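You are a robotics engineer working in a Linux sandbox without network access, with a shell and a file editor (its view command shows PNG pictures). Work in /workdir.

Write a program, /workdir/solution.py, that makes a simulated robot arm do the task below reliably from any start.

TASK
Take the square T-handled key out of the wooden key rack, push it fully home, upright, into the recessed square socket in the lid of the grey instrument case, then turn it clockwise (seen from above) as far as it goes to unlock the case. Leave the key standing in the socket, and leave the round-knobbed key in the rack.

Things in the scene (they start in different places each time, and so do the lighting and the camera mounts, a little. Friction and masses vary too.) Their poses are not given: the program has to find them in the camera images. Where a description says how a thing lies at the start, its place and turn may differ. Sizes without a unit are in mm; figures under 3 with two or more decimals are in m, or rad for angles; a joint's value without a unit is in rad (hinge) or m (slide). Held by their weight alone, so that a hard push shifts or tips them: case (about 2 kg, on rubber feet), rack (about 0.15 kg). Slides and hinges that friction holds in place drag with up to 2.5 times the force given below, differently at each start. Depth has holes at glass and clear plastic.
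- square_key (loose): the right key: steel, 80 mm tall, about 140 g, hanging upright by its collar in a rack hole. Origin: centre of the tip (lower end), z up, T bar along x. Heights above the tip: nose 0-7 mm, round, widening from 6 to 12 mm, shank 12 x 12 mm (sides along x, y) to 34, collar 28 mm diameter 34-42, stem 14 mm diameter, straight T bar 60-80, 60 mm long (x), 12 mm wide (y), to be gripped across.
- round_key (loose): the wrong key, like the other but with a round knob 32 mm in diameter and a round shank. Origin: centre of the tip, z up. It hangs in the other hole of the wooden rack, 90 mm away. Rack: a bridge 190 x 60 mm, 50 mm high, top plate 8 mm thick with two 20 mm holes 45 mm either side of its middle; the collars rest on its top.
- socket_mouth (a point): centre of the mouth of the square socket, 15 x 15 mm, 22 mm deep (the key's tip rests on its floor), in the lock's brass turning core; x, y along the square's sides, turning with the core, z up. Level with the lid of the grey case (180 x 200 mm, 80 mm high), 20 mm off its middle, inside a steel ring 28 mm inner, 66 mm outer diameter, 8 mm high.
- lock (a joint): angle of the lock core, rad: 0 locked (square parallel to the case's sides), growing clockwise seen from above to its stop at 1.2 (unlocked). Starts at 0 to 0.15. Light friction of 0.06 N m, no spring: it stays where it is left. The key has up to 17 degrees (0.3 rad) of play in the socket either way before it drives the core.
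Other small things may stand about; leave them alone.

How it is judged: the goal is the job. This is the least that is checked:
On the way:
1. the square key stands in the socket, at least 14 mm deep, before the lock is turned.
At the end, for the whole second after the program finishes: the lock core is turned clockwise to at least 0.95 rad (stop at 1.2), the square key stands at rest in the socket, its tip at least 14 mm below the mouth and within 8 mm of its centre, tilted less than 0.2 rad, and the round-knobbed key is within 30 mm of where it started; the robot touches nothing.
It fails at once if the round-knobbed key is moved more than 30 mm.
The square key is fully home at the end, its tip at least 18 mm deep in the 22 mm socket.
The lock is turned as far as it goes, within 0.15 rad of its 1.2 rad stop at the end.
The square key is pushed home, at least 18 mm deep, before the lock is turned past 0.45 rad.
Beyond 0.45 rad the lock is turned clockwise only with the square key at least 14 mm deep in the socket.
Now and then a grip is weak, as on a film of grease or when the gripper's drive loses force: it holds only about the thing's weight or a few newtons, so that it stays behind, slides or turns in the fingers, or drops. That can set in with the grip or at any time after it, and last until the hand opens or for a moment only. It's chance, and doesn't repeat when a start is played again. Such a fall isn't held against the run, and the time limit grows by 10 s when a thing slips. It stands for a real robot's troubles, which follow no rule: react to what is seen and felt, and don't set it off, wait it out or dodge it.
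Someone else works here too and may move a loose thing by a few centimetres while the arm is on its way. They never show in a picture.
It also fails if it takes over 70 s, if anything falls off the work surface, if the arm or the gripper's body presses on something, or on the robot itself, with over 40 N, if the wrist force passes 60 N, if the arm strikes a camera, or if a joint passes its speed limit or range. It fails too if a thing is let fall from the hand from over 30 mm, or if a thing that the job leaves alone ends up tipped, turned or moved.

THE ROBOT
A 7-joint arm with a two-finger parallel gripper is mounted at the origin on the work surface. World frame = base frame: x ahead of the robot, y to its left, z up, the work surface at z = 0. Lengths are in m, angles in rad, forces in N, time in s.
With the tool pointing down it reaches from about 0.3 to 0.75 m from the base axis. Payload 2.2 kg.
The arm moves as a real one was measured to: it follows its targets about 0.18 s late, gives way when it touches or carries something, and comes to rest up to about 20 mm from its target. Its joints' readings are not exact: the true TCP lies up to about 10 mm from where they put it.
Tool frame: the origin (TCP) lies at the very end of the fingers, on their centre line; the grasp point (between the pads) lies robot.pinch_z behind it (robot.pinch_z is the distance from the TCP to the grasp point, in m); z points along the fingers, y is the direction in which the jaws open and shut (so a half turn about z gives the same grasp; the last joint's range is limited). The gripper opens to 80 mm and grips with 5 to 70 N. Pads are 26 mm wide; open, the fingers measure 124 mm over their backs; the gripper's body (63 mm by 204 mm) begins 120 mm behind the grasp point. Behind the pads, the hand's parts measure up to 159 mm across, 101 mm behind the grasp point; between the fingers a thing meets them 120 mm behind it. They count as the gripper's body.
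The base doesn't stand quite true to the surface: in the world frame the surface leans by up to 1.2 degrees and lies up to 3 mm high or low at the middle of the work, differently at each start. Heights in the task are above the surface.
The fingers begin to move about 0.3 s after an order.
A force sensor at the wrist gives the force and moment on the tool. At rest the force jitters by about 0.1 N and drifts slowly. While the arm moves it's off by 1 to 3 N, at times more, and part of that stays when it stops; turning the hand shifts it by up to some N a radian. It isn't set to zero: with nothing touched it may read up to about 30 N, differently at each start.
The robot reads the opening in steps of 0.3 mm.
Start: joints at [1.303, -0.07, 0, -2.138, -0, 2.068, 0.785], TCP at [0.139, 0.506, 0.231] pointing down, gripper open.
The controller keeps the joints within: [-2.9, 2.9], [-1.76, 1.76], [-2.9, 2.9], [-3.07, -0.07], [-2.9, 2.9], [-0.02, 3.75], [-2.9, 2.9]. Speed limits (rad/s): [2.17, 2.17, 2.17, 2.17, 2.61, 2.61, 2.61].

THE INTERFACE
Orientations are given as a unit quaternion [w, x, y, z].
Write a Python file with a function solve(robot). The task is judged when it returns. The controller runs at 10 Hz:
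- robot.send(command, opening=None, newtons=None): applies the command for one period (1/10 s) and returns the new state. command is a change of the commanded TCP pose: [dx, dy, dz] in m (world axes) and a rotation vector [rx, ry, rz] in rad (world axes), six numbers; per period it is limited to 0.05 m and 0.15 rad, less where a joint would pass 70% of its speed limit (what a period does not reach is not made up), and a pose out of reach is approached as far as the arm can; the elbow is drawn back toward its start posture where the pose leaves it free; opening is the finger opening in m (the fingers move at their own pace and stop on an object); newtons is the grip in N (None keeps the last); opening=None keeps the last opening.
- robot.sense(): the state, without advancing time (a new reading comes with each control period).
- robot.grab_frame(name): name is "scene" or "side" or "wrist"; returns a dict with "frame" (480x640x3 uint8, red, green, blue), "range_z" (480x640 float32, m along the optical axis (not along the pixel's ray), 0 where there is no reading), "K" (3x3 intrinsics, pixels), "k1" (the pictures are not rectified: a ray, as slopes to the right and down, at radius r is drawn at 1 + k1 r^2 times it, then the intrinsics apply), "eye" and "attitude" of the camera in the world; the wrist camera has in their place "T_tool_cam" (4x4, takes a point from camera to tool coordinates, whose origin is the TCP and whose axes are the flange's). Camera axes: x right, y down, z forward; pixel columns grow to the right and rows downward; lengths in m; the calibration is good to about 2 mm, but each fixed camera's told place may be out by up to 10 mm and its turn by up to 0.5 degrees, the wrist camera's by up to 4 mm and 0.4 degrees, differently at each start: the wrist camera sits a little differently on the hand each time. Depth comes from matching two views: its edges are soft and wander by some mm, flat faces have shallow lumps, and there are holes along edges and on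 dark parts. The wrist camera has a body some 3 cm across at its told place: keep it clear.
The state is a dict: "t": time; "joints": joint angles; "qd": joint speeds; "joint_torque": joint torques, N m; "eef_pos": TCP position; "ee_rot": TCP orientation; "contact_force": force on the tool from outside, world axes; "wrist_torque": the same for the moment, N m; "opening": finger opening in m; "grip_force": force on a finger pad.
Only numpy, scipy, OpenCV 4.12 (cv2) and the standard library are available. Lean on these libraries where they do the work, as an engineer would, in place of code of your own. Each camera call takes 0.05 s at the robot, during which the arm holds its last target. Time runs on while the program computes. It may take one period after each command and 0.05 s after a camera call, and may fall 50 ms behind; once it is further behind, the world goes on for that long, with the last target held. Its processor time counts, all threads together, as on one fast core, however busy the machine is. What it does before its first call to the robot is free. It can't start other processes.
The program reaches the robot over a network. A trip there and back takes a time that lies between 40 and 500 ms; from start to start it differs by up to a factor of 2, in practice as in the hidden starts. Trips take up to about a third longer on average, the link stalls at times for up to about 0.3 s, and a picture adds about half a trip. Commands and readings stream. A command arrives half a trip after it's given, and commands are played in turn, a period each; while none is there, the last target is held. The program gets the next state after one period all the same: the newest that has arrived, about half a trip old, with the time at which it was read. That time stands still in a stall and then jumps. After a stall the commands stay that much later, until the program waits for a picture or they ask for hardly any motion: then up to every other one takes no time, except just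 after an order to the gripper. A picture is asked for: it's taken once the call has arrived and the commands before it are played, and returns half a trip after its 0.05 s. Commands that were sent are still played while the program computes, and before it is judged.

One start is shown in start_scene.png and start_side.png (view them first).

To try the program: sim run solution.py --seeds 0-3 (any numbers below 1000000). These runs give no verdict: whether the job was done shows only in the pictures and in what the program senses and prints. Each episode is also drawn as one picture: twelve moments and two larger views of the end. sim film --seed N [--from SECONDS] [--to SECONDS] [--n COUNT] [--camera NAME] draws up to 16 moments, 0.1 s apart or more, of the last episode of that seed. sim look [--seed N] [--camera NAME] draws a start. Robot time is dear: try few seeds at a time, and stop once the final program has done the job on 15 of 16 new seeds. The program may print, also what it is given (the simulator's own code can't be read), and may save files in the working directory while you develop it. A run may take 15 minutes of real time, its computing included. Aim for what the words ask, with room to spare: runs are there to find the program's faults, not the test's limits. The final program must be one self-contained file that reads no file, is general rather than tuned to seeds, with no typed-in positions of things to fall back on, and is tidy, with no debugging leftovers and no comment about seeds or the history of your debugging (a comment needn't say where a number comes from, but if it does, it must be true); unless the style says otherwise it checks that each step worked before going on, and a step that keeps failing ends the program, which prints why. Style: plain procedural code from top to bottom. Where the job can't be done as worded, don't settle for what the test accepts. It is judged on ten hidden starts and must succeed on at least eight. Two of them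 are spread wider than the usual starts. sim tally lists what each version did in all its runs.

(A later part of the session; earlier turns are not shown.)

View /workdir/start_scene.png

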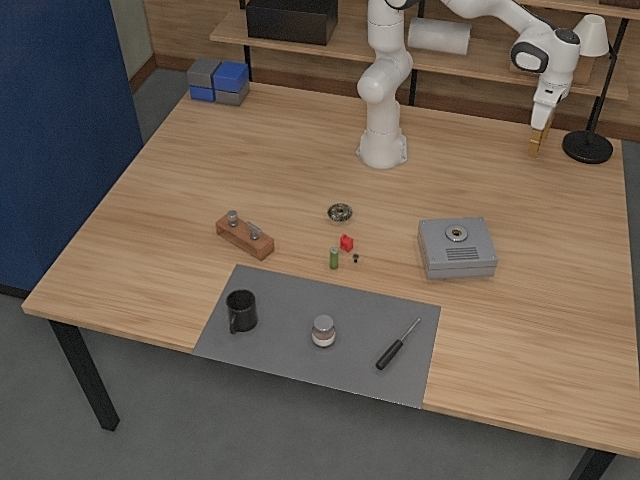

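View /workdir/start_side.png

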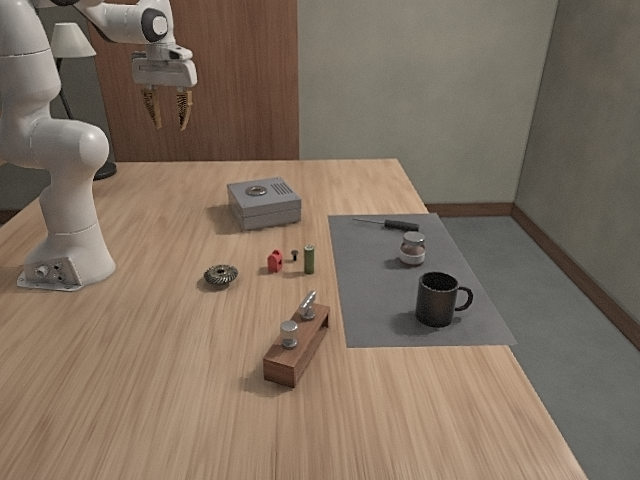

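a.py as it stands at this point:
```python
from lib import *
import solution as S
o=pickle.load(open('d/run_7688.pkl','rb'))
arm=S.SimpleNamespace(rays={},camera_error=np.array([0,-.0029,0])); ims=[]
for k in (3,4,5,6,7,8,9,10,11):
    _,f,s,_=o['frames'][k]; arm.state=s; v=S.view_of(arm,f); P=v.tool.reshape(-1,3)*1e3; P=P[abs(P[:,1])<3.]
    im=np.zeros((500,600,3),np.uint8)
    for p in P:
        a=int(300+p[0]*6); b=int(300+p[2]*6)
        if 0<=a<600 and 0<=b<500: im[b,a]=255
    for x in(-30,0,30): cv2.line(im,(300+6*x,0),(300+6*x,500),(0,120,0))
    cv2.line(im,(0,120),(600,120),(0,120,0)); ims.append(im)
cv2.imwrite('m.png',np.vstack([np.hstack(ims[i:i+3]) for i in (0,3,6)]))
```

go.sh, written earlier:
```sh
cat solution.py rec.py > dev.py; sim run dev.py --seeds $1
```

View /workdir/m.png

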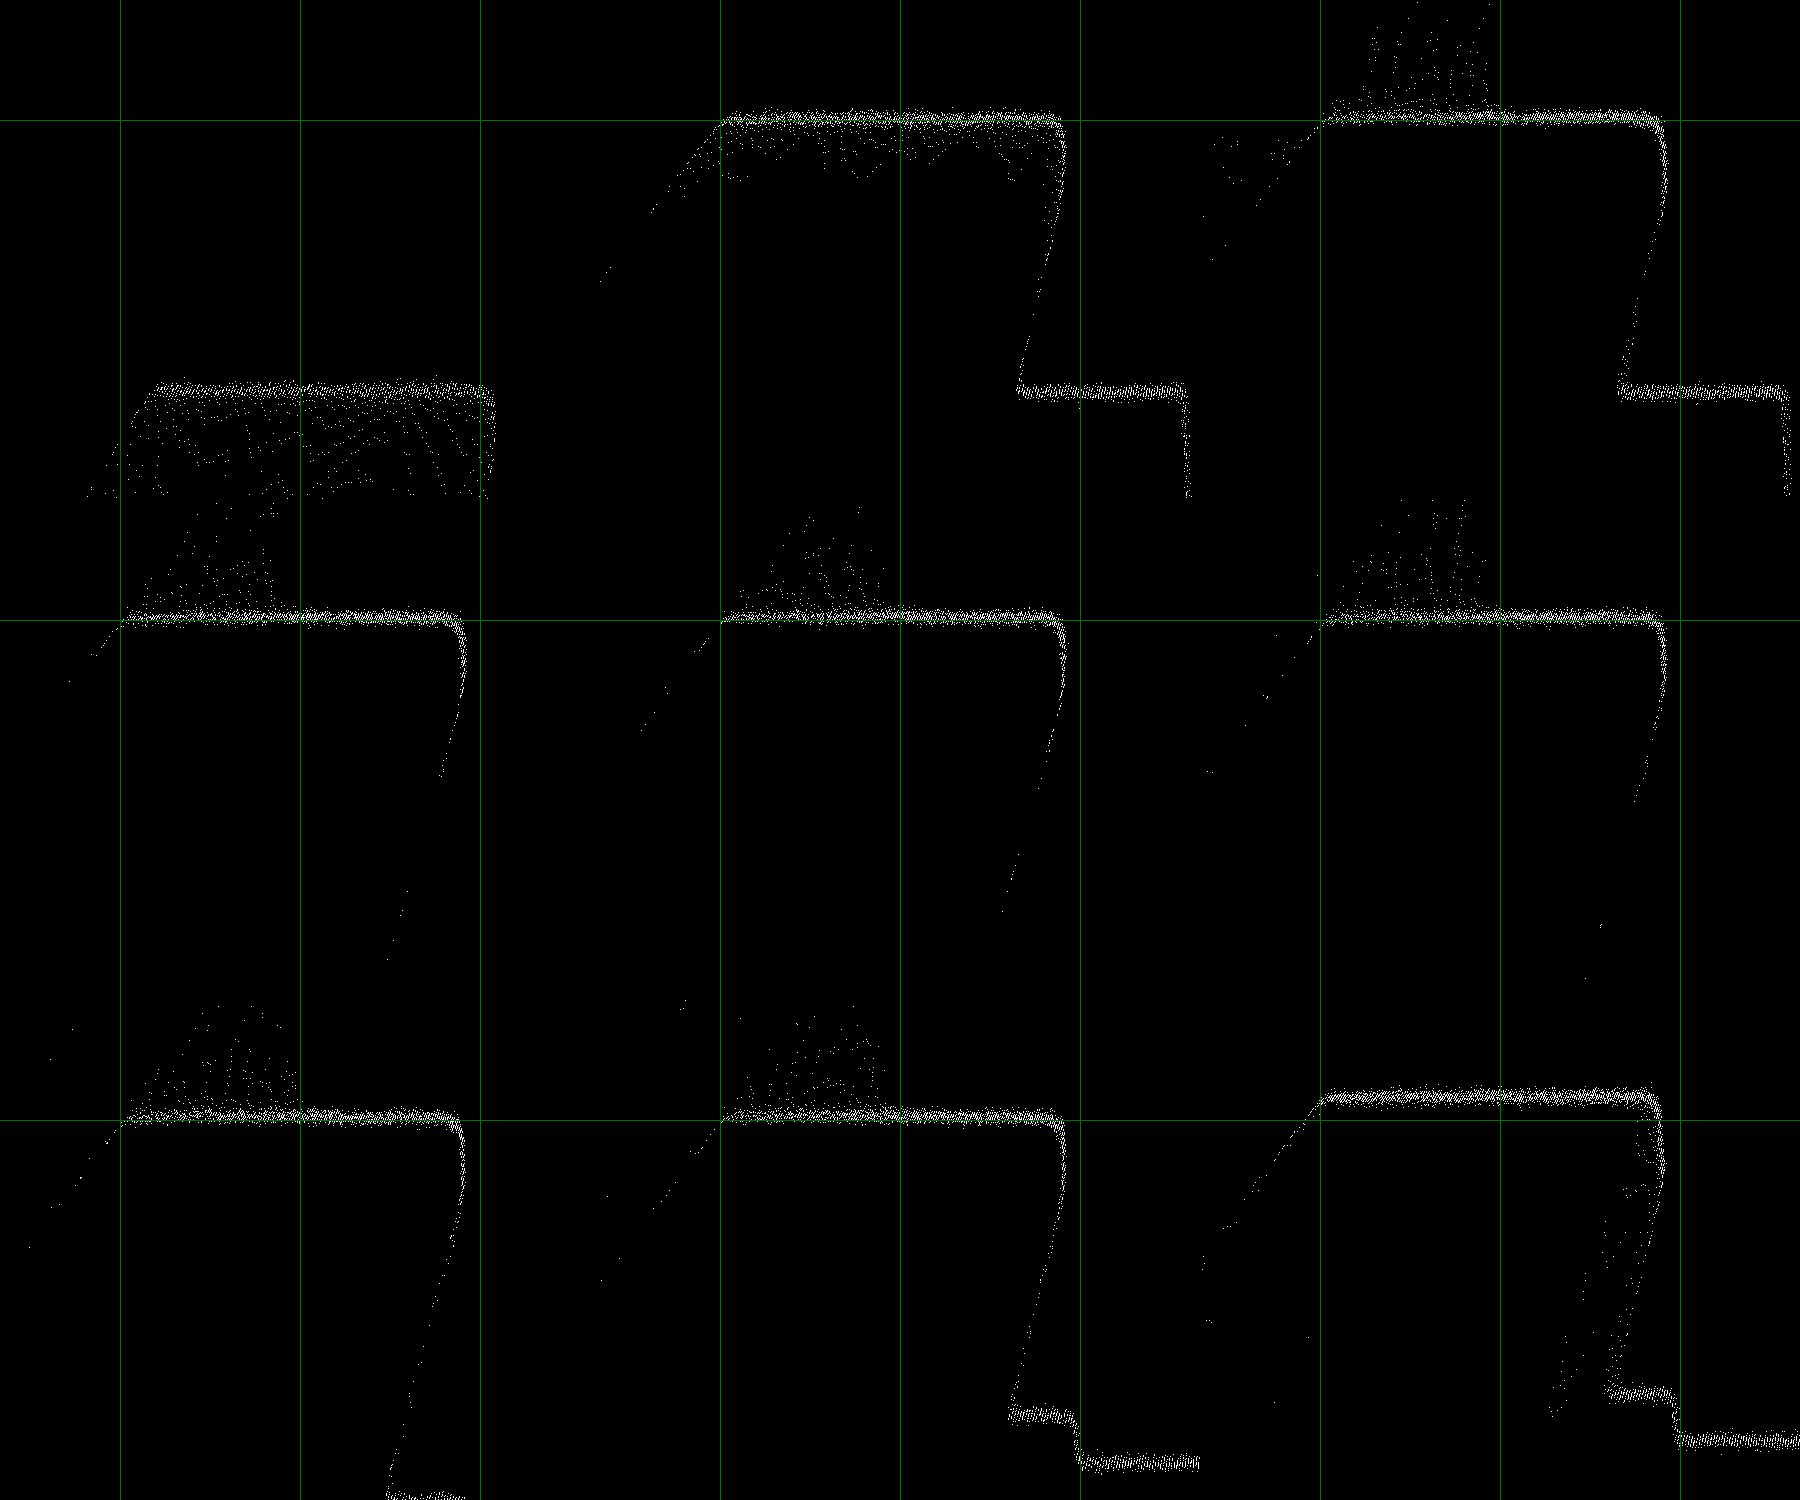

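```bash
cd /workdir; cp solution.py v1.py; cat > solution.py <<'E'
"""Take the square key from its rack, push it home in the case's socket and unlock the case."""
from types import SimpleNamespace

import cv2
import numpy as np
from scipy.optimize import least_squares
from scipy.spatial.transform import Rotation

# The things (m, rad).
CASE_SIZE, CASE_HEIGHT = (0.180, 0.200), 0.080
RACK_SIZE, RACK_HEIGHT = (0.190, 0.060), 0.050
RING_RADIUS, RING_HEIGHT = 0.033, 0.008
SOCKET_DEPTH = 0.022
KEY_HEIGHT, COLLAR_HEIGHT = 0.080, 0.034
BAR_LENGTH, BAR_WIDTH = 0.060, 0.012
LOCK_STOP, LOCK_START_MAX, KEY_PLAY = 1.2, 0.15, 0.3

# The way of working (m, rad, N, N m).
ATTEMPTS = 4
GRIP_DEPTH = 0.030        # fingertips below the top of the bar
GRIP_FORCE = 60.0
OPENING = 0.045
TRAVEL_HEIGHT = 0.2
HOME_DEPTH = 0.020        # the key counts as home from this depth on
PUSH_FORCE = 5.0
COLLISION_FORCE = 25.0
STOP_TORQUE = 0.11        # rise over the running torque that marks the lock's stop
JAM_TORQUE = 0.6
GAIN = 0.16               # share of the pose error corrected per period
LAG = 3                   # periods from a command to its effect in the readings
SLANT = 0.3               # outward travel per unit of descent in a final approach
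CELL = 0.005              # cell size of the top view
X, Y, UP = np.eye(3)


class StepFailed(Exception):
    """A step did not do what it should; the message says why."""


# ---------------------------------------------------------------- geometry

def wrap(angle, period, middle=0.0):
    """The angle, shifted by whole periods to lie nearest to middle."""
    return middle + (angle - middle + period / 2) % period - period / 2


def heading(vector):
    return np.arctan2(vector[1], vector[0])


def unit(vector):
    return vector / np.linalg.norm(vector)


def outward(place):
    """Level direction from the robot's base to a place."""
    return unit(np.r_[place[:2], 0.0])


def easy_yaw(yaw, period, place):
    """Of the equivalent tool yaws, the one that leaves the last joint most room."""
    return wrap(yaw, period, heading(place) + np.pi / 4)


def pointing_down(yaw, normal=UP):
    """Orientation with the z axis against normal and the x axis at yaw."""
    return Rotation.from_rotvec(np.cross(UP, normal)) * Rotation.from_euler("xz", [np.pi, yaw])


def fit_plane(points, level, tolerances):
    """Coefficients of z = a x + b y + c through the points that lie near z = level."""
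    design = np.c_[points[:, :2], np.ones(len(points))]
    plane = np.array([0.0, 0.0, level])
    for tolerance in tolerances:
        near = np.abs(points[:, 2] - design @ plane) < tolerance
        if near.sum() < 100:
            raise StepFailed("no flat face where one was expected")
        plane = np.linalg.lstsq(design[near], points[near, 2], rcond=None)[0]
    return plane


def height_above(plane, points):
    return points[..., 2] - points[..., 0] * plane[0] - points[..., 1] * plane[1] - plane[2]


def plane_normal(plane):
    return unit(np.array([-plane[0], -plane[1], 1.0]))


# ---------------------------------------------------------------- moving

def tcp(arm):
    """Measured position and orientation of the tool."""
    return arm.state["eef_pos"], Rotation.from_quat(arm.state["ee_rot"], scalar_first=True)


def where(arm, point):
    """Measured place of a point given in tool axes."""
    position, orientation = tcp(arm)
    return position + orientation.apply(point)


def step(arm, shift=(0, 0, 0), turn=(0, 0, 0), opening=None, guarded=True):
    """One control period. Keeps the commanded pose and watches for collisions and a lost key."""
    last_time = arm.state["t"]
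    arm.state = arm.robot.send(np.r_[shift, turn], opening=opening, newtons=GRIP_FORCE)
    arm.fresh = arm.state["t"] > last_time
    arm.position = arm.position + shift
    arm.orientation = Rotation.from_rotvec(turn) * arm.orientation
    if arm.holding and arm.state["opening"] < BAR_WIDTH / 3:
        arm.holding = False
        raise StepFailed("the key slipped out of the fingers")
    if guarded and np.linalg.norm(arm.state["contact_force"] - arm.free_force) > COLLISION_FORCE:
        raise StepFailed("the hand ran into something")


def step_about(arm, point, shift, turn):
    """One period that shifts a point given in tool axes and turns the tool about it."""
    lever = arm.orientation.apply(point)
    step(arm, shift + lever - Rotation.from_rotvec(turn).apply(lever), turn)


def rest(arm):
    """Wait until the arm has caught up with its commands and the tool stands still."""
    for period in range(15):
        position, orientation = tcp(arm)
        step(arm)
        moved = np.linalg.norm(tcp(arm)[0] - position) + 0.2 * (tcp(arm)[1] * orientation.inv()).magnitude()
        if period >= LAG and arm.fresh and moved < 0.0008:
            return


def travel(arm, goal, orientation):
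    """Smooth move through free space, swinging around the base, then rest."""
    start, first = arm.position, arm.orientation
    ends = np.array([[np.hypot(*p[:2]), heading(p), p[2]] for p in (start, goal)])
    spin = (easy_yaw(heading(orientation.apply(X)), 2 * np.pi, goal)
            - easy_yaw(heading(first.apply(X)), 2 * np.pi, start))
    lean = (orientation * (Rotation.from_rotvec(spin * UP) * first).inv()).as_rotvec()
    distance = np.linalg.norm(goal - start)
    seconds = max(distance / 0.28, 2.6 * np.sqrt(distance), np.hypot(spin, np.linalg.norm(lean)) / 0.85,
                  abs(spin - ends[1, 1] + ends[0, 1]) / 0.95, 0.2)
    for u in np.linspace(0, 1, int(np.ceil(seconds * 10)) + 1)[1:]:
        share = u * u * (3 - 2 * u)
        radius, azimuth, z = ends[0] + share * (ends[1] - ends[0])
        position = np.array([radius * np.cos(azimuth), radius * np.sin(azimuth), z])
        attitude = Rotation.from_rotvec(share * lean) * Rotation.from_rotvec(share * spin * UP) * first
        step(arm, position - arm.position, (attitude * arm.orientation.inv()).as_rotvec())
    rest(arm)


def slanted(place, normal):
    """Way down to a place, per unit of height lost.

    Going a little outward as well keeps the elbow turning one way, so that its friction
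    does not leave the tool off the line.
    """
    return SLANT * outward(place) - normal


def follow(arm, point, goal, direction, orientation, speed, force_limit=8.0):
    """Bring a tool point to goal along a line, under feedback. False if something is in the way."""
    direction = unit(direction)
    zero = arm.state["contact_force"]
    advances = [0.0] * LAG
    for _ in range(80):
        error = goal - where(arm, point)
        left = error @ direction
        across = error - left * direction
        if -(arm.state["contact_force"] - zero) @ direction > force_limit:
            return False
        if left < 0.001:
            return True
        pace = speed * np.clip(1.5 - np.linalg.norm(across) / max(0.25 * left, 0.002), 0.35, 1.0)
        advances.append(np.clip(0.4 * (left - sum(advances[-LAG:])), 0.0003, pace) * arm.fresh)
        turn = (orientation * tcp(arm)[1].inv()).as_rotvec()
        step_about(arm, point, advances[-1] * direction + GAIN * arm.fresh * across, GAIN * arm.fresh * turn)
        print("  f", round(arm.state["t"], 1), round(left * 1e3, 1), np.round(across * 1e3, 1), np.round(turn * 1e3), (arm.state["contact_force"] - zero).round(1))
    return False


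def set_fingers(arm, opening):
    """Order the fingers and wait until they have stopped."""
    arm.holding = False
    step(arm, opening=opening)
    for period in range(25):
        before = arm.state["opening"]
        step(arm)
        if period >= 5 and arm.fresh and abs(arm.state["opening"] - before) < 0.0004:
            return


def rise(arm, height=TRAVEL_HEIGHT):
    """Straight up and out of any contact."""
    for _ in range(int((height - arm.position[2]) / 0.008)):
        step(arm, 0.008 * UP, guarded=False)
    rest(arm)


# ---------------------------------------------------------------- seeing

def camera_points(arm, name, shot):
    """Each pixel's point in camera axes; NaN where there is no depth."""
    if name not in arm.rays:
        rows, columns = np.indices(shot["range_z"].shape, dtype=np.float32)
        pixels = np.dstack([columns, rows]).reshape(-1, 1, 2)
        slopes = cv2.undistortPoints(pixels, shot["K"], np.array([shot["k1"], 0, 0, 0]))
        arm.rays[name] = np.dstack([slopes.reshape(*rows.shape, 2), np.ones_like(rows)])
    return arm.rays[name] * np.where(shot["range_z"] > 0, shot["range_z"], np.nan)[..., None]


def look(arm):
    """A wrist picture, with its points in tool axes and in world axes."""
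    shot = arm.robot.grab_frame("wrist")
    arm.state = arm.robot.sense()
    position, orientation = tcp(arm)
    mount, eye = shot["T_tool_cam"][:3, :3], shot["T_tool_cam"][:3, 3] - arm.camera_error
    tool = cv2.transform(camera_points(arm, "wrist", shot), np.c_[mount, eye])
    world = cv2.transform(tool, np.c_[orientation.as_matrix(), position])
    return SimpleNamespace(shot=shot, tool=tool, world=world, eye=where(arm, eye),
                           axes=orientation.as_matrix() @ mount)


def calibrate_wrist_camera(arm):
    """Find the camera's sideways mounting error from the inner faces of the open fingers."""
    x, y, z = look(arm).tool.reshape(-1, 3).T
    faces = (z > -0.06) & (z < -0.02) & (x > -0.015) & (x < 0.005) & (np.abs(y) < 0.048)
    left, right = y[faces & (y < 0)], y[faces & (y > 0)]
    if min(len(left), len(right)) > 100:
        arm.camera_error = Y * (np.median(left) + np.median(right)) / 2


def match_rectangle(occupied, size):
    """Best fit of a free-standing rectangle to a top view: score, cell, yaw of its first side."""
    x, y = (np.indices((71, 71)) - 35) * CELL
    best = (-1.0, None, None)
    for yaw in np.arange(0, np.pi, np.pi / 36):
        outside = np.maximum(np.abs(x * np.cos(yaw) + y * np.sin(yaw)) - size[0] / 2,
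                             np.abs(y * np.cos(yaw) - x * np.sin(yaw)) - size[1] / 2)
        body, rim = outside < 0, (outside > CELL) & (outside < 5 * CELL)
        scores = cv2.filter2D(occupied, -1, body / body.sum() - rim / rim.sum())
        _, score, _, (column, row) = cv2.minMaxLoc(scores)
        if score > best[0]:
            best = (score, np.array([row, column]), yaw)
    return best


def survey(arm, name):
    """Rough places of the case and the rack from a fixed camera."""
    shot = arm.robot.grab_frame(name)
    attitude = Rotation.from_quat(shot["attitude"], scalar_first=True).as_matrix()
    points = cv2.transform(camera_points(arm, name, shot), np.c_[attitude, shot["eye"]]).reshape(-1, 3)
    corner, shape = np.array([0.1, -0.7]), (160, 280)
    cells = (points[:, :2] - corner) / CELL
    inside = np.all((cells > 0) & (cells < shape), axis=1)
    points, cells = points[inside], cells[inside].astype(int)
    heights = height_above(fit_plane(points[::7], 0.0, (0.04, 0.02, 0.01)), points)
    found, taken = [], np.zeros(shape, np.uint8)
    for label, size, low, high in (("case", CASE_SIZE, 0.066, 0.1), ("rack", RACK_SIZE, 0.036, 0.11)):
        occupied = np.zeros(shape, np.float32)
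        occupied[tuple(cells[(heights > low) & (heights < high)].T)] = 1
        occupied = cv2.morphologyEx(occupied, cv2.MORPH_CLOSE, np.ones((3, 3))) * (taken == 0)
        score, cell, yaw = match_rectangle(occupied, size)
        if score < 0.5:
            raise StepFailed(f"the {name} camera does not show the {label}")
        found.append(SimpleNamespace(centre=corner + (cell + 0.5) * CELL, yaw=yaw))
        outline = cv2.boxPoints((cell[::-1].tolist(), np.add(size, 0.03) / CELL, 90 - np.degrees(yaw)))
        cv2.fillConvexPoly(taken, outline.astype(np.int32), 1)
    return found


def blobs(mask, least):
    """Masks of the connected parts of a mask that have at least so many pixels."""
    count, labels, stats, _ = cv2.connectedComponentsWithStats(mask.astype(np.uint8))
    return [labels == i for i in range(1, count) if stats[i, cv2.CC_STAT_AREA] >= least]


def find_surface(view):
    return fit_plane(view.world[::5, ::5].reshape(-1, 3), 0.0, (0.025, 0.01, 0.004))


def find_bar(view, plane, height):
    """The bar of the key that stands in the rack or the socket, its top about height above the plane.

    Returns the centre of the bar's top and the direction of its length.
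    """
    heights = height_above(plane, view.world)
    clear_of_fingers = (view.tool[..., 2] > 0.003) | (np.abs(view.tool[..., 1]) < 0.012)
    for blob in blobs((np.abs(heights - height) < 0.014) & clear_of_fingers, 300):
        points = view.world[blob].astype(float)
        middle, axes = cv2.PCACompute(points[:, :2], None)
        along = (points[:, :2] - middle) @ axes[0]
        top = np.ones(len(points), bool)
        for tolerance in (0.0, 0.0015, 0.002):
            slope, level = np.polyfit(along[top], points[top, 2], 1)
            top = points[:, 2] > level + slope * along - tolerance
        middle, axes = cv2.PCACompute(points[top, :2], None)
        low, high = np.percentile((points[top, :2] - middle) @ axes.T, [1, 99], axis=0)
        centre = middle[0] + (low + high) / 2 @ axes
        length, width = high - low
        around = heights[np.linalg.norm(view.world[..., :2] - centre, axis=2) < 0.028]
        footing = np.mean(np.abs(height - 0.047 - around) < 0.013)
        print("bar?", centre, length, width, footing, slope)
        if abs(length - BAR_LENGTH) < 0.012 and width < BAR_WIDTH + 0.005 and footing > 0.25:
            slope, level = np.polyfit((points[top, :2] - centre) @ axes[0], points[top, 2], 1)
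            return np.r_[centre, level], unit(np.r_[axes[0], slope])
    raise StepFailed("the square key does not stand where it should")


def find_held_key(view):
    """The key between the shut fingers: its tip in tool axes and its turn about the tool's y axis."""
    x, y, z = view.tool.reshape(-1, 3).T
    between = (np.abs(y) < 0.003) & (np.abs(x) < 0.05) & (z > -0.055) & (z < 0.018)
    x, z = x[between].astype(float), z[between].astype(float)
    best = (0, 0.0, 0.0)
    for pitch in np.arange(-0.8, 0.8, 0.02):
        counts, edges = np.histogram(z * np.cos(pitch) + x * np.sin(pitch), np.arange(-0.07, 0.04, 0.002))
        best = max(best, (counts.max(), pitch, edges[counts.argmax()] + 0.001))
    count, pitch, level = best
    if count < 300:
        raise StepFailed("the key is not seen between the fingers")
    for _ in range(3):
        top = np.abs(z * np.cos(pitch) + x * np.sin(pitch) - level) < 0.0015
        slope, offset = np.polyfit(x[top], z[top], 1)
        pitch = -np.arctan(slope)
        level = offset * np.cos(pitch)
    below_top = z * np.cos(pitch) + x * np.sin(pitch) - level
    along = x * np.cos(pitch) - z * np.sin(pitch)
    end = np.percentile(along[(below_top > -0.002) & (below_top < 0.012)], 99)
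    turn = Rotation.from_rotvec(pitch * Y)
    print("held", count, pitch, level, end)
    return SimpleNamespace(tip=turn.apply([end - BAR_LENGTH / 2, 0, level + KEY_HEIGHT]), turn=turn)


def find_lid(view, near):
    """Plane of the case's lid around the place near."""
    points = view.world[::3, ::3].reshape(-1, 3)
    points = points[(np.linalg.norm(points[:, :2] - near[:2], axis=1) < 0.11)
                    & (np.abs(points[:, 2] - CASE_HEIGHT) < 0.025)]
    if len(points) < 500:
        raise StepFailed("the case's lid is not in view")
    return fit_plane(points, np.median(points[:, 2]), (0.005, 0.003, 0.002))


def find_mouth(view, lid):
    """Centre of the socket's mouth, from the outer edge of the ring around it."""
    heights = height_above(lid, view.world)
    beside_lid = cv2.dilate((np.abs(heights) < 0.002).astype(np.uint8), np.ones((7, 7))) > 0
    below_top = cv2.dilate((heights < RING_HEIGHT - 0.003).astype(np.uint8), np.ones((3, 3))) > 0
    for ring in sorted(blobs(np.abs(heights - RING_HEIGHT) < 0.003, 1500), key=np.sum, reverse=True):
        edge = view.world[ring & beside_lid & below_top][:, :2].astype(float)
        circle = np.r_[view.world[ring][:, :2].mean(axis=0), RING_RADIUS]
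        for tolerance in (0.012, 0.004):
            rim = edge[np.abs(np.linalg.norm(edge - circle[:2], axis=1) - RING_RADIUS) < tolerance]
            if len(rim) > 100:
                circle = least_squares(lambda c: np.linalg.norm(rim - c[:2], axis=1) - c[2], circle,
                                       loss="soft_l1", f_scale=0.0005).x
        print("ring", circle, len(rim))
        if len(rim) > 100 and abs(circle[2] - RING_RADIUS) < 0.003:
            return np.r_[circle[:2], lid @ np.r_[circle[:2], 1]]
    raise StepFailed("the lock's ring is not in view")


def find_case_yaw(view, lid, mouth):
    """Direction of the case's sides (to within a quarter turn) from the lid's outline."""
    heights = height_above(lid, view.world)
    distances = np.linalg.norm(view.world - mouth, axis=2)
    on_lid = (np.abs(heights) < 0.004) & (distances > 0.06) & (distances < 0.16)
    beside_drop = cv2.dilate((heights < -0.03).astype(np.uint8), np.ones((13, 13))) > 0
    edge = view.world[on_lid & beside_drop][::3, :2] - mouth[:2]
    if len(edge) < 100:
        raise StepFailed("the lid's edges are not in view")
    yaws = np.arange(0, np.pi, np.pi / 360)
    votes = np.array([np.sum(np.histogram(edge @ [np.cos(a), np.sin(a)], 320, (-0.16, 0.16))[0] ** 2)
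                      for a in yaws])
    return yaws[np.argmax(votes[:180] + votes[180:])]


def find_lock_angle(view, mouth, case_yaw):
    """The lock's starting angle, from the four dark corners of the socket's mouth."""
    angles, radii = np.meshgrid(np.linspace(0, 2 * np.pi, 120, endpoint=False), np.linspace(0.007, 0.0105, 8))
    points = mouth + np.stack([radii * np.cos(angles), radii * np.sin(angles), 0 * radii], axis=-1)
    pixels, _ = cv2.projectPoints((points.reshape(-1, 3) - view.eye) @ view.axes, np.zeros(3), np.zeros(3),
                                  view.shot["K"], np.array([view.shot["k1"], 0, 0, 0]))
    red = cv2.remap(view.shot["frame"][..., 0], pixels.astype(np.float32), None, cv2.INTER_LINEAR).ravel()
    yaw = np.angle(np.sum(np.log(red + 10.0) * np.exp(4j * angles.ravel()))) / 4
    print("lock angle", wrap(case_yaw - yaw, np.pi / 2))
    return np.clip(wrap(case_yaw - yaw, np.pi / 2), 0, LOCK_START_MAX)


# ---------------------------------------------------------------- the steps of the job

def grip_key(arm, top, bar, yaw, plane, height):
    """Grip the standing key across its bar, with the tool's yaw near yaw."""
    normal = plane_normal(plane)
    way = slanted(top, normal)
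    step(arm, opening=OPENING)
    for _ in range(ATTEMPTS):
        expected = top
        travel(arm, top - 0.022 * way + 0.006 * outward(top), pointing_down(wrap(heading(bar), np.pi, yaw), normal))
        top, bar = find_bar(look(arm), plane, height)
        if np.linalg.norm(top - expected) < 0.008:
            break
    else:
        raise StepFailed("the key keeps moving")
    lean = unit(normal - (normal @ bar) * bar) if abs(normal @ bar) > 0.05 else normal
    orientation = pointing_down(wrap(heading(bar), np.pi, yaw), lean)
    if not follow(arm, np.zeros(3), top - GRIP_DEPTH * lean, way, orientation, 0.004):
        raise StepFailed("the fingers met something on the way to the key")
    set_fingers(arm, 0.0)
    print("gripped", arm.state["t"], arm.state["opening"], arm.state["grip_force"], tcp(arm)[1].inv().apply(top - tcp(arm)[0]))
    if not BAR_WIDTH / 2 < arm.state["opening"] < 1.5 * BAR_WIDTH or arm.state["grip_force"] < GRIP_FORCE / 2:
        set_fingers(arm, OPENING)
        raise StepFailed("the fingers have no firm hold of the bar")
    arm.holding = True


def take_from_rack(arm, rack):
    yaw = easy_yaw(rack.yaw, np.pi, rack.centre)
    orientation = pointing_down(yaw)
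    step(arm, opening=0.08)
    travel(arm, np.r_[rack.centre, TRAVEL_HEIGHT] - 0.025 * orientation.apply(X) - 0.025 * outward(rack.centre),
           orientation)
    view = look(arm)
    surface = find_surface(view)
    height = RACK_HEIGHT + KEY_HEIGHT - COLLAR_HEIGHT
    top, bar = find_bar(view, surface, height)
    grip_key(arm, top, bar, yaw, surface, height)
    normal = plane_normal(surface)
    tip = (KEY_HEIGHT - GRIP_DEPTH) * UP
    if not follow(arm, tip, where(arm, tip) + (COLLAR_HEIGHT + 0.002) * normal, normal, tcp(arm)[1], 0.005):
        raise StepFailed("the key sticks in the rack")
    travel(arm, np.r_[arm.position[:2], TRAVEL_HEIGHT], arm.orientation)
    find_held_key(look(arm))


def find_lock(arm, case):
    """Look at the case from above: its lid, the socket's mouth, and how both are turned."""
    yaw = easy_yaw(case.yaw, np.pi / 2, case.centre)
    orientation = pointing_down(yaw)
    travel(arm, np.r_[case.centre, TRAVEL_HEIGHT] - 0.025 * orientation.apply(X) - 0.05 * outward(case.centre),
           orientation)
    view = look(arm)
    lid = find_lid(view, case.centre)
    mouth = find_mouth(view, lid)
    case_yaw = wrap(find_case_yaw(view, lid, mouth), np.pi / 2, yaw)
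    return SimpleNamespace(lid=lid, normal=plane_normal(lid), mouth=mouth, case_yaw=case_yaw,
                           angle=find_lock_angle(view, mouth, case_yaw)), find_held_key(view)


def tip_depth(arm, lock, key):
    return -height_above(lock.lid, where(arm, key.tip))


def push_home(arm, lock, key, zero):
    """Press the key down the socket, rocking it about its axis where the shank's corners catch."""
    rocked, caught = 0.0, 0
    for _ in range(70):
        force = arm.state["contact_force"] - zero
        press, depth = force @ lock.normal, tip_depth(arm, lock, key)
        print("  p", round(arm.state["t"], 1), np.round((where(arm, key.tip) - lock.mouth) * 1e3, 1), force.round(1), round(rocked, 2))
        if (depth > HOME_DEPTH - 0.001 and press > PUSH_FORCE) or depth > SOCKET_DEPTH + 0.004:
            break
        caught += caught > 0 and depth < 0.012 or press > 0.6 * PUSH_FORCE and depth < HOME_DEPTH - 0.001
        if caught > 8 and depth < 0.003:
            raise StepFailed("the key's tip missed the socket")
        turn = (min(0.08 + 0.004 * caught, 0.2) * np.sin(0.45 * caught) if depth < 0.012 else 0.0) - rocked
        turn = np.clip(turn, -0.06, 0.06)
        rocked += turn
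        advance = np.clip(0.0005 * (1.4 * PUSH_FORCE - press), -0.002, 0.002)
        give = 0.00015 * (force - press * lock.normal) * (depth > 0.004)
        step_about(arm, key.tip, arm.fresh * (give - advance * lock.normal), -turn * lock.normal)
    rest(arm)


def seat_key(arm, lock, key, zero):
    """Push the key home and confirm its depth in a picture. Returns its pose in the hand."""
    for _ in range(2):
        push_home(arm, lock, key, zero)
        view = look(arm)
        key, lock.lid = find_held_key(view), find_lid(view, lock.mouth)
        print("depth", tip_depth(arm, lock, key))
        if tip_depth(arm, lock, key) > HOME_DEPTH:
            return key
    raise StepFailed("the key does not go fully home")


def insert_key(arm, case):
    lock, key = find_lock(arm, case)
    way = slanted(lock.mouth, lock.normal)
    upright = pointing_down(lock.case_yaw - lock.angle, lock.normal)
    for _ in range(ATTEMPTS):
        expected, orientation = lock.mouth - where(arm, key.tip) * 0, upright * key.turn.inv()
        last_tip = key.tip
        travel(arm, lock.mouth - 0.03 * way - orientation.apply(key.tip), orientation)
        view = look(arm)
        key, lock.lid = find_held_key(view), find_lid(view, lock.mouth)
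        lock.mouth = find_mouth(view, lock.lid)
        if np.linalg.norm(lock.mouth - expected) + np.linalg.norm(key.tip - last_tip) < 0.008:
            break
    else:
        raise StepFailed("the key or the case keeps moving")
    zero = arm.state["contact_force"]
    follow(arm, key.tip, lock.mouth + 0.001 * way, way, upright * key.turn.inv(), 0.0025, 0.6 * PUSH_FORCE)
    return lock, seat_key(arm, lock, key, zero)


def turn_key(arm, lock, key):
    """Turn clockwise until the torque shows the stop, then take the strain off."""
    limit = LOCK_STOP + KEY_PLAY + 0.25
    zero = arm.state["wrist_torque"] @ lock.normal
    running = []
    for _ in range(90):
        turned = wrap(lock.case_yaw - heading((tcp(arm)[1] * key.turn).apply(X)), np.pi, LOCK_STOP / 2 + KEY_PLAY)
        torque = arm.state["wrist_torque"] @ lock.normal - zero
        print("  t", round(arm.state["t"], 1), round(turned, 3), round(torque, 3), np.round((where(arm, key.tip) - lock.mouth) * 1e3, 1), arm.state["opening"], round(arm.state["grip_force"]))
        if arm.state["opening"] > 1.5 * BAR_WIDTH or torque > JAM_TORQUE or turned > limit:
            break
        if LOCK_STOP - 0.15 < turned < LOCK_STOP + KEY_PLAY - 0.1:
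            running.append(torque)
        elif running and torque > np.median(running) + STOP_TORQUE:
            break
        pace = np.clip(0.15 * (LOCK_STOP + KEY_PLAY - turned), 0.018, 0.07)
        step_about(arm, key.tip, np.zeros(3), pace * (arm.orientation * key.turn).apply(UP))
    for _ in range(LAG):
        step(arm)
    for _ in range(3):
        step_about(arm, key.tip, 0.002 * lock.normal, -0.025 * (arm.orientation * key.turn).apply(UP))


def let_go(arm, lock):
    """Open, back away upward and look at the key: its bar, its depth and how far it is turned."""
    set_fingers(arm, OPENING)
    rise(arm, lock.mouth[2] + KEY_HEIGHT - SOCKET_DEPTH + 0.035)
    view = look(arm)
    lock.lid = find_lid(view, lock.mouth)
    lock.mouth = find_mouth(view, lock.lid)
    top, bar = find_bar(view, lock.lid, KEY_HEIGHT - SOCKET_DEPTH)
    depth = KEY_HEIGHT - height_above(lock.lid, top)
    off_axis = np.linalg.norm(np.cross(top - lock.mouth, lock.normal))
    case_yaw = wrap(find_case_yaw(view, lock.lid, lock.mouth), np.pi / 2, lock.case_yaw)
    turned = wrap(case_yaw - heading(bar), np.pi, LOCK_STOP / 2 + KEY_PLAY)
    print("RESULT depth %.1f off %.1f turned %.3f case turn %.3f" % (depth * 1e3, off_axis * 1e3, turned, case_yaw - lock.case_yaw))
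    return top, bar


def solve(robot):
    state = robot.sense()
    arm = SimpleNamespace(robot=robot, state=state, fresh=True, holding=False, rays={},
                          camera_error=np.zeros(3), free_force=state["contact_force"])
    arm.position, arm.orientation = tcp(arm)
    calibrate_wrist_camera(arm)
    case, rack = survey(arm, "scene")
    take_from_rack(arm, rack)
    lock, key = insert_key(arm, case)
    turn_key(arm, lock, key)
    let_go(arm, lock)
E
sh go.sh 0-3 > o.txt; cat o.txt | awk '/^seed 2/{f=1} !f || !/^ +[fpt] /'
```

```text
seed 0: ran (31.99 s, 1.33 s of it while the program computed)
  peaks (forces smoothed over 0.04 s; joint_speed as a share of its limit): {'wrist_N': 9.21, 'joint_speed': 0.4}
  printed:
    tag 27497
    bar? [ 0.5744519  -0.23019004] 0.027562655832720134 0.02582082783132244 0.2754618435051746 -0.03054959254611642
    bar? [ 0.57992396 -0.31911338] 0.05378273720847697 0.008754071232375881 0.6249237649928847 -0.022159486716590772
    bar? [ 0.57550161 -0.22958111] 0.027587207587214856 0.02671189398815082 0.5062118126272912 -0.010765236026717036
    bar? [ 0.58131628 -0.31739823] 0.05541800749826056 0.009715889437630272 0.3012216404886562 -0.016888302654119322
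      f 8.0 49.1 [-6.3  0.4 -1.7] [-18.  -7.  31.] [-0.1 -0.1 -0.1]
      f 8.1 49.0 [-6.2  0.5 -1.7] [-19.  -7.  31.] [-0.2 -0.  -0. ]
      f 8.2 49.0 [-6.3  0.5 -1.7] [-19.  -7.  30.] [-0.3  0.1  0.3]
      f 8.3 48.9 [-6.2  0.5 -1.7] [-18.  -8.  28.] [-0.3 -0.8  0.7]
      f 8.4 47.6 [-6.3  0.9 -1.7] [-15.  -8.  26.] [-0.4 -0.4  0.6]
      f 8.5 44.7 [-6.4  1.5 -1.9] [-12.  -7.  23.] [-0.4  0.6 -0.3]
      f 8.6 40.5 [-6.3  2.1 -2. ] [-9. -6. 20.] [-0.1 -1.2 -0.6]
      f 8.7 35.8 [-6.   2.5 -1.9] [-5. -5. 17.] [ 0.5 -0.1  0.4]
      f 8.8 31.3 [-5.2  2.5 -1.7] [-3. -5. 14.] [-0.2  0.1 -1. ]
      f 8.9 27.4 [-4.3  2.3 -1.5] [-1. -4. 11.] [-0.6 -0.4  0.3]
      f 9.0 24.1 [-3.3  2.  -1.2] [ 0. -3.  8.] [-0.4 -0.4  0.4]
      f 9.1 21.3 [-2.4  1.6 -0.9] [ 1. -2.  6.] [-0.1 -0.3  0.4]
      f 9.2 18.7 [-1.6  1.2 -0.6] [ 1. -2.  4.] [-0.6 -0.3 -0.4]
      f 9.3 15.9 [-0.9  0.9 -0.4] [ 1. -1.  2.] [ 0.1 -0.  -0. ]
      f 9.4 12.7 [-0.3  0.5 -0.2] [ 1. -0.  1.] [-0.2 -0.   0.7]
      f 9.5 9.3 [0.2 0.2 0. ] [ 1. -0. -0.] [-0.2 -0.  -0.3]
      f 9.6 6.0 [ 0.8 -0.1  0.2] [ 1. -0. -1.] [ 0.5 -0.2  0.1]
      f 9.7 3.5 [ 1.3 -0.4  0.4] [ 1. -0. -1.] [-0.4 -0.3 -0.5]
      f 9.8 2.0 [ 1.6 -0.7  0.5] [ 1. -1. -2.] [-0.  -0.3 -0.1]
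      f 9.9 1.3 [ 1.7 -0.8  0.6] [ 0. -1. -3.] [-0.2 -0.2  0.1]
      f 10.0 1.1 [ 1.8 -0.8  0.6] [-0. -0. -3.] [-0.3 -0.2 -0.1]
      f 10.1 1.1 [ 1.7 -0.9  0.6] [-0. -0. -4.] [-0.2 -0.1  0. ]
      f 10.2 1.0 [ 1.7 -0.9  0.6] [-1.  0. -4.] [-0.5 -0.1  0.2]
    gripped 11.125 0.00999 59.98146906495094 [-0.00155214  0.00029689 -0.03071591]
      f 11.2 36.0 [-0.  0. -0.] [0. 0. 0.] [-0.1  0.2  0.4]
      f 11.3 36.0 [ 0. -0.  0.] [-0.  0. -0.] [-0.4  0.2  0.8]
      f 11.4 36.0 [ 0. -0.  0.] [-1.  0. -0.] [-0.6  0.2 -1.1]
      f 11.5 36.0 [-0.1  0.   0. ] [-0.  0. -1.] [-0.2 -0.  -3.4]
      f 11.6 35.8 [-0.3  0.1  0. ] [-0.  1. -1.] [-0.3 -0.2 -2.9]
      f 11.7 34.8 [-1.2  0.6 -0. ] [ 1.  2. -2.] [ 0.2 -0.6 -2.5]
      f 11.8 32.0 [-3.   1.6 -0. ] [ 4.  7. -3.] [-1.2 -0.2 -3.3]
      f 11.9 28.0 [-3.5  2.  -0. ] [ 4.  8. -3.] [ 0.3 -0.7 -3. ]
      f 12.0 23.0 [-3.4  2.1 -0. ] [ 4.  8. -4.] [-0.1 -0.6 -3.5]
      f 12.1 17.3 [-3.2  2.2 -0. ] [ 4.  8. -4.] [ 0.4 -0.5 -3.1]
      f 12.2 11.7 [-3.1  2.2 -0. ] [ 4.  8. -4.] [ 0.  -0.4 -2.3]
      f 12.3 6.7 [-3.2  2.1 -0. ] [ 4.  9. -4.] [ 0.   0.2 -2.7]
      f 12.4 3.1 [-3.   1.9 -0. ] [ 3.  9. -4.] [-0.2  0.1 -2.9]
      f 12.5 1.3 [-2.6  1.6 -0. ] [ 3.  8. -4.] [ 0.1  0.2 -2.9]
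    held 1505 -0.0142378185123968 -0.03125327928521775 0.02847926322390651
    ring [0.5603741  0.1343976  0.03204908] 476
    lock angle 0.06857990837987238
    held 1520 -0.01362682374084926 -0.03125371536821941 0.0283427005512435
    held 1502 -0.010207801857116014 -0.031184906353039412 0.028400808615070768
    ring [0.56022257 0.13582165 0.03231604] 366
      f 18.4 28.9 [9.4 0.  2.8] [-17. -13. -18.] [-0.1  0.  -0.1]
      f 18.5 28.9 [9.4 0.1 2.8] [-17. -13. -18.] [-0.3 -0.1 -0.1]
      f 18.6 28.9 [9.4 0.1 2.8] [-16. -13. -17.] [-0.6  0.2 -0.1]
      f 18.7 29.0 [9.1 0.  2.8] [-16. -13. -16.] [-0.1 -0.1 -0.2]
      f 18.8 29.2 [ 8.6 -0.4  2.6] [-16. -12. -13.] [-0.4  0.5  0.1]
      f 18.9 29.2 [ 7.8 -1.   2.3] [-16. -11.  -9.] [-0.1  0.  -0.1]
      f 19.0 28.8 [ 6.8 -1.2  2. ] [-14. -10.  -7.] [-0.5 -0.5 -0.2]
      f 19.1 28.0 [ 5.5 -1.3  1.6] [-11.  -8.  -4.] [-0.4 -0.1  0. ]
      f 19.2 26.9 [ 4.2 -1.2  1.2] [-9. -6. -2.] [-0.7  0.1  0.4]
      f 19.3 25.7 [ 3.  -1.1  0.8] [-7. -5. -1.] [-0.8  0.1 -0. ]
      f 19.4 24.3 [ 2.  -0.9  0.5] [-5. -3.  0.] [-0.3 -0.2 -0.7]
      f 19.5 22.5 [ 1.1 -0.7  0.3] [-3. -2.  1.] [-0.2  0.2  0.1]
      f 19.6 20.4 [ 0.5 -0.5  0.1] [-2. -1.  1.] [ 0.1  0.4 -0.4]
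      f 19.7 18.0 [ 0.  -0.4 -0. ] [-1. -1.  1.] [-0.2 -0.2 -0.3]
      f 19.8 15.4 [-0.2 -0.2 -0.1] [-0. -0.  1.] [-0.6  0.3 -0.2]
      f 19.9 12.7 [-0.3 -0.1 -0.1] [ 0. -0.  1.] [-0.9 -0.2  0.1]
      f 20.0 10.2 [-0.4 -0.1 -0.1] [ 0. -0.  1.] [ 0.   0.2 -0.2]
      f 20.1 7.7 [-0.4 -0.  -0.1] [ 0. -0.  1.] [ 0.1 -0.4 -0.2]
      f 20.2 5.3 [-0.4  0.  -0.1] [ 0. -0.  1.] [-0.3 -0.1  0.1]
      f 20.3 3.4 [-0.3  0.  -0.1] [ 0. -0.  1.] [-0.2  0.2 -0.1]
      f 20.4 2.1 [-0.2  0.1 -0.1] [ 1. -1.  1.] [-0.2 -0.   0.1]
      f 20.5 1.3 [-0.2  0.1 -0.1] [ 1. -1.  1.] [-0.1 -0.1 -0.2]
      p 20.5 [ 0.3 -0.1  0. ] [-0.1 -0.1 -0.2] 0.0
      p 20.6 [ 0.4 -0.2 -0.1] [ 0.1 -0.  -0. ] 0.0
      p 20.7 [ 0.6 -0.2 -0.2] [ 0.   0.  -0.2] 0.0
      p 20.8 [ 0.9 -0.2 -0.8] [-0.3 -0.1  0.3] 0.0
      p 20.9 [ 1.3 -0.2 -2. ] [-0.3 -0.  -0.3] 0.0
      p 21.0 [ 1.7 -0.1 -3.9] [-0.6 -0.1  0.1] 0.0
      p 21.1 [ 2.1 -0.1 -6.1] [0.2 0.1 0.2] 0.0
      p 21.2 [ 2.2  0.  -7.3] [-1.7 -0.2  3.4] 0.0
      p 21.3 [ 2.2 -0.  -7.3] [-1.6  0.2  3.8] 0.04
      p 21.4 [ 2.2 -0.  -7.3] [-1.6  0.4  3.9] 0.07
      p 21.5 [ 2.2  0.1 -7.4] [-1.9  0.2  4.4] 0.09
      p 21.6 [ 2.2  0.3 -7.5] [-1.9  0.2  5.5] 0.09
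      p 21.7 [ 2.3  0.5 -7.6] [-2.5 -0.3  6.4] 0.08
      p 21.8 [ 2.3  0.6 -7.7] [-2.3  0.1  6.8] 0.04
      p 21.9 [ 2.3  0.6 -7.7] [-2.4 -0.2  7.1] -0.0
      p 22.0 [ 2.3  0.6 -7.7] [-2.7 -0.1  7.5] -0.05
      p 22.1 [ 2.4  0.5 -7.7] [-2.7 -0.9  7.9] -0.09
      p 22.2 [ 2.4  0.4 -7.8] [-1.6  1.2  1. ] -0.12
      p 22.3 [  1.9   0.5 -11.7] [-0.7  0.8  0.4] -0.12
      p 22.4 [  1.7   0.5 -16.7] [-1.4  0.7 -0. ] -0.1
      p 22.5 [  1.7   0.6 -20.2] [-1.5  0.3  0.6] -0.04
      p 22.6 [  1.7   0.7 -22.1] [-2.9  0.4  6.2] 0.0
    held 1480 -0.010526095777133175 -0.031226709681687226 0.02827346601261242
    depth 0.022146683071159856
      t 23.3 0.065 0.0 [  1.8   0.5 -22. ] 0.00999 60
      t 23.4 0.065 0.003 [  1.8   0.5 -22. ] 0.00999 60
      t 23.5 0.069 0.031 [  1.8   0.5 -22. ] 0.00999 60
      t 23.6 0.106 0.04 [  1.8   0.6 -22. ] 0.00999 60
      t 23.7 0.163 0.04 [  1.6   1.  -22. ] 0.00999 60
      t 23.8 0.227 0.058 [  1.4   1.5 -22. ] 0.00999 60
      t 23.9 0.293 0.092 [  1.2   1.5 -22.1] 0.00999 60
      t 24.0 0.358 0.103 [  0.9   1.5 -22.1] 0.00999 60
      t 24.1 0.426 0.092 [  0.5   1.4 -22.1] 0.00999 60
      t 24.2 0.495 0.147 [  0.3   1.3 -22.1] 0.00999 60
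      t 24.3 0.564 0.144 [  0.1   1.4 -22.1] 0.00999 60
      t 24.4 0.633 0.147 [  0.    1.5 -22.1] 0.00999 60
      t 24.5 0.703 0.149 [ -0.1   1.5 -22.1] 0.00999 60
      t 24.6 0.772 0.147 [ -0.2   1.6 -22. ] 0.00999 60
      t 24.7 0.842 0.143 [ -0.2   1.7 -22. ] 0.00999 60
      t 24.8 0.912 0.14 [ -0.3   1.8 -22. ] 0.00999 60
      t 24.9 0.982 0.144 [ -0.4   1.9 -22. ] 0.00999 60
      t 25.0 1.052 0.141 [ -0.5   2.  -22. ] 0.00999 60
      t 25.1 1.122 0.146 [ -0.5   2.1 -22. ] 0.00999 60
      t 25.2 1.192 0.145 [ -0.6   2.3 -22. ] 0.00999 60
      t 25.3 1.26 0.141 [ -0.6   2.4 -22. ] 0.00999 60
      t 25.4 1.323 0.142 [ -0.6   2.5 -22. ] 0.00999 60
      t 25.5 1.376 0.143 [ -0.6   2.6 -22. ] 0.00999 60
      t 25.6 1.42 0.135 [ -0.6   2.7 -22. ] 0.00999 60
      t 25.7 1.454 0.138 [ -0.6   2.7 -22. ] 0.00999 60
      t 25.8 1.48 0.144 [ -0.5   2.8 -22. ] 0.00999 60
      t 25.9 1.501 0.152 [ -0.5   2.8 -22. ] 0.00999 60
      t 26.0 1.52 0.149 [ -0.5   2.9 -22. ] 0.00999 60
      t 26.1 1.539 0.146 [ -0.5   2.9 -22. ] 0.00999 60
      t 26.2 1.557 0.151 [ -0.5   3.  -22. ] 0.00999 60
      t 26.3 1.576 0.15 [ -0.5   3.  -22. ] 0.00999 60
      t 26.4 1.594 0.153 [ -0.5   3.  -22. ] 0.00999 60
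      t 26.5 1.612 0.156 [ -0.5   3.1 -22. ] 0.00999 60
      t 26.6 1.63 0.189 [ -0.5   3.1 -22. ] 0.00999 60
      t 26.7 1.647 0.235 [ -0.5   3.2 -22. ] 0.00999 60
      t 26.8 1.664 0.251 [ -0.5   3.2 -22. ] 0.00999 60
      t 26.9 1.681 0.297 [ -0.5   3.2 -22. ] 0.00999 60
    ring [0.5597613  0.13841463 0.03227587] 397
    bar? [0.56099238 0.13978709] 0.05542275498965084 0.009701765589896556 0.258939515054623 0.009624450533511696
    RESULT depth 22.5 off 1.9 turned 1.674 case turn 0.000
seed 1: stopped at 6.46 s: the program stopped with an error, or used up its computing time (6.46 s, 0.94 s of it while the program computed)
  peaks (forces smoothed over 0.04 s; joint_speed as a share of its limit): {'wrist_N': 1.18, 'joint_speed': 0.27}
  printed:
    Traceback (most recent call last):
      File "/workdir/dev.py", line 572, in solve
        try: _solve(r)
             ~~~~~~^^^
      File "/workdir/dev.py", line 554, in solve
        take_from_rack(arm, rack)
        ~~~~~~~~~~~~~~^^^^^^^^^^^
      File "/workdir/dev.py", line 428, in take_from_rack
        grip_key(arm, top, bar, yaw, surface, height)
        ~~~~~~~~^^^^^^^^^^^^^^^^^^^^^^^^^^^^^^^^^^^^^
      File "/workdir/dev.py", line 401, in grip_key
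        top, bar = find_bar(look(arm), plane, height)
                   ~~~~~~~~^^^^^^^^^^^^^^^^^^^^^^^^^^
      File "/workdir/dev.py", line 307, in find_bar
        raise StepFailed("the square key does not stand where it should")
    program.StepFailed: the square key does not stand where it should
    tag 7688
    bar? [0.59541911 0.38092594] 0.054077524468002625 0.009460149752696524 0.5966575606620601 -0.01672616544755769
    bar? [0.59565437 0.38415649] 0.056216409568471445 0.009777499244721228 0.23189481960338953 -0.017302970923940432
    bar? [0.56932843 0.29913106] 0.027021588085966428 0.026635519915549986 0.5634772462077012 -0.04613110588013402
seed 2: stopped at 7.88 s: the program stopped with an error, or used up its computing time (7.88 s, 0.9 s of it while the program computed)
  peaks (forces smoothed over 0.04 s; joint_speed as a share of its limit): {'wrist_N': 0.99, 'joint_speed': 0.34}
  printed:
    Traceback (most recent call last):
      File "/workdir/dev.py", line 572, in solve
        try: _solve(r)
             ~~~~~~^^^
      File "/workdir/dev.py", line 554, in solve
        take_from_rack(arm, rack)
        ~~~~~~~~~~~~~~^^^^^^^^^^^
      File "/workdir/dev.py", line 428, in take_from_rack
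        grip_key(arm, top, bar, yaw, surface, height)
        ~~~~~~~~^^^^^^^^^^^^^^^^^^^^^^^^^^^^^^^^^^^^^
      File "/workdir/dev.py", line 401, in grip_key
        top, bar = find_bar(look(arm), plane, height)
                   ~~~~~~~~^^^^^^^^^^^^^^^^^^^^^^^^^^
      File "/workdir/dev.py", line 307, in find_bar
        raise StepFailed("the square key does not stand where it should")
    program.StepFailed: the square key does not stand where it should
    tag 2059
    bar? [ 0.59890512 -0.22452362] 0.05349652560047834 0.00940784295368808 0.5811155668975574 -0.01313033377700432
    bar? [ 0.60081847 -0.22076866] 0.056465001006358165 0.009802948368312877 0.2175809427948331 -0.012223523325088229
    bar? [ 0.57838749 -0.30391013] 0.027179610603430514 0.020086376375597827 0.6069811770312128 0.014624547799296615
seed 3: stopped at 3.98 s: the program stopped with an error, or used up its computing time (3.98 s, 0.83 s of it while the program computed)
  peaks (forces smoothed over 0.04 s; joint_speed as a share of its limit): {'wrist_N': 1.36, 'joint_speed': 0.37}
  printed:
    Traceback (most recent call last):
      File "/workdir/dev.py", line 572, in solve
        try: _solve(r)
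             ~~~~~~^^^
      File "/workdir/dev.py", line 554, in solve
        take_from_rack(arm, rack)
        ~~~~~~~~~~~~~~^^^^^^^^^^^
      File "/workdir/dev.py", line 427, in take_from_rack
        top, bar = find_bar(view, surface, height)
                   ~~~~~~~~^^^^^^^^^^^^^^^^^^^^^^^
      File "/workdir/dev.py", line 307, in find_bar
        raise StepFailed("the square key does not stand where it should")
    program.StepFailed: the square key does not stand where it should
    tag 24836
    bar? [0.54699382 0.1696965 ] 0.02699834243598881 0.02686230658370533 0.5328050129008478 0.023723803293100417
    bar? [0.5377119  0.08216605] 0.05454420473105405 0.008866124406400774 0.2100481761871989 -0.013248304252511145
seed 0 drawn, picture: /workdir/pics/film_12_0.png
seed 1 drawn, picture: /workdir/pics/film_12_1.png
seed 2 drawn, picture: /workdir/pics/film_12_2.png
seed 3 drawn, picture: /workdir/pics/film_12_3.png
4 run
```

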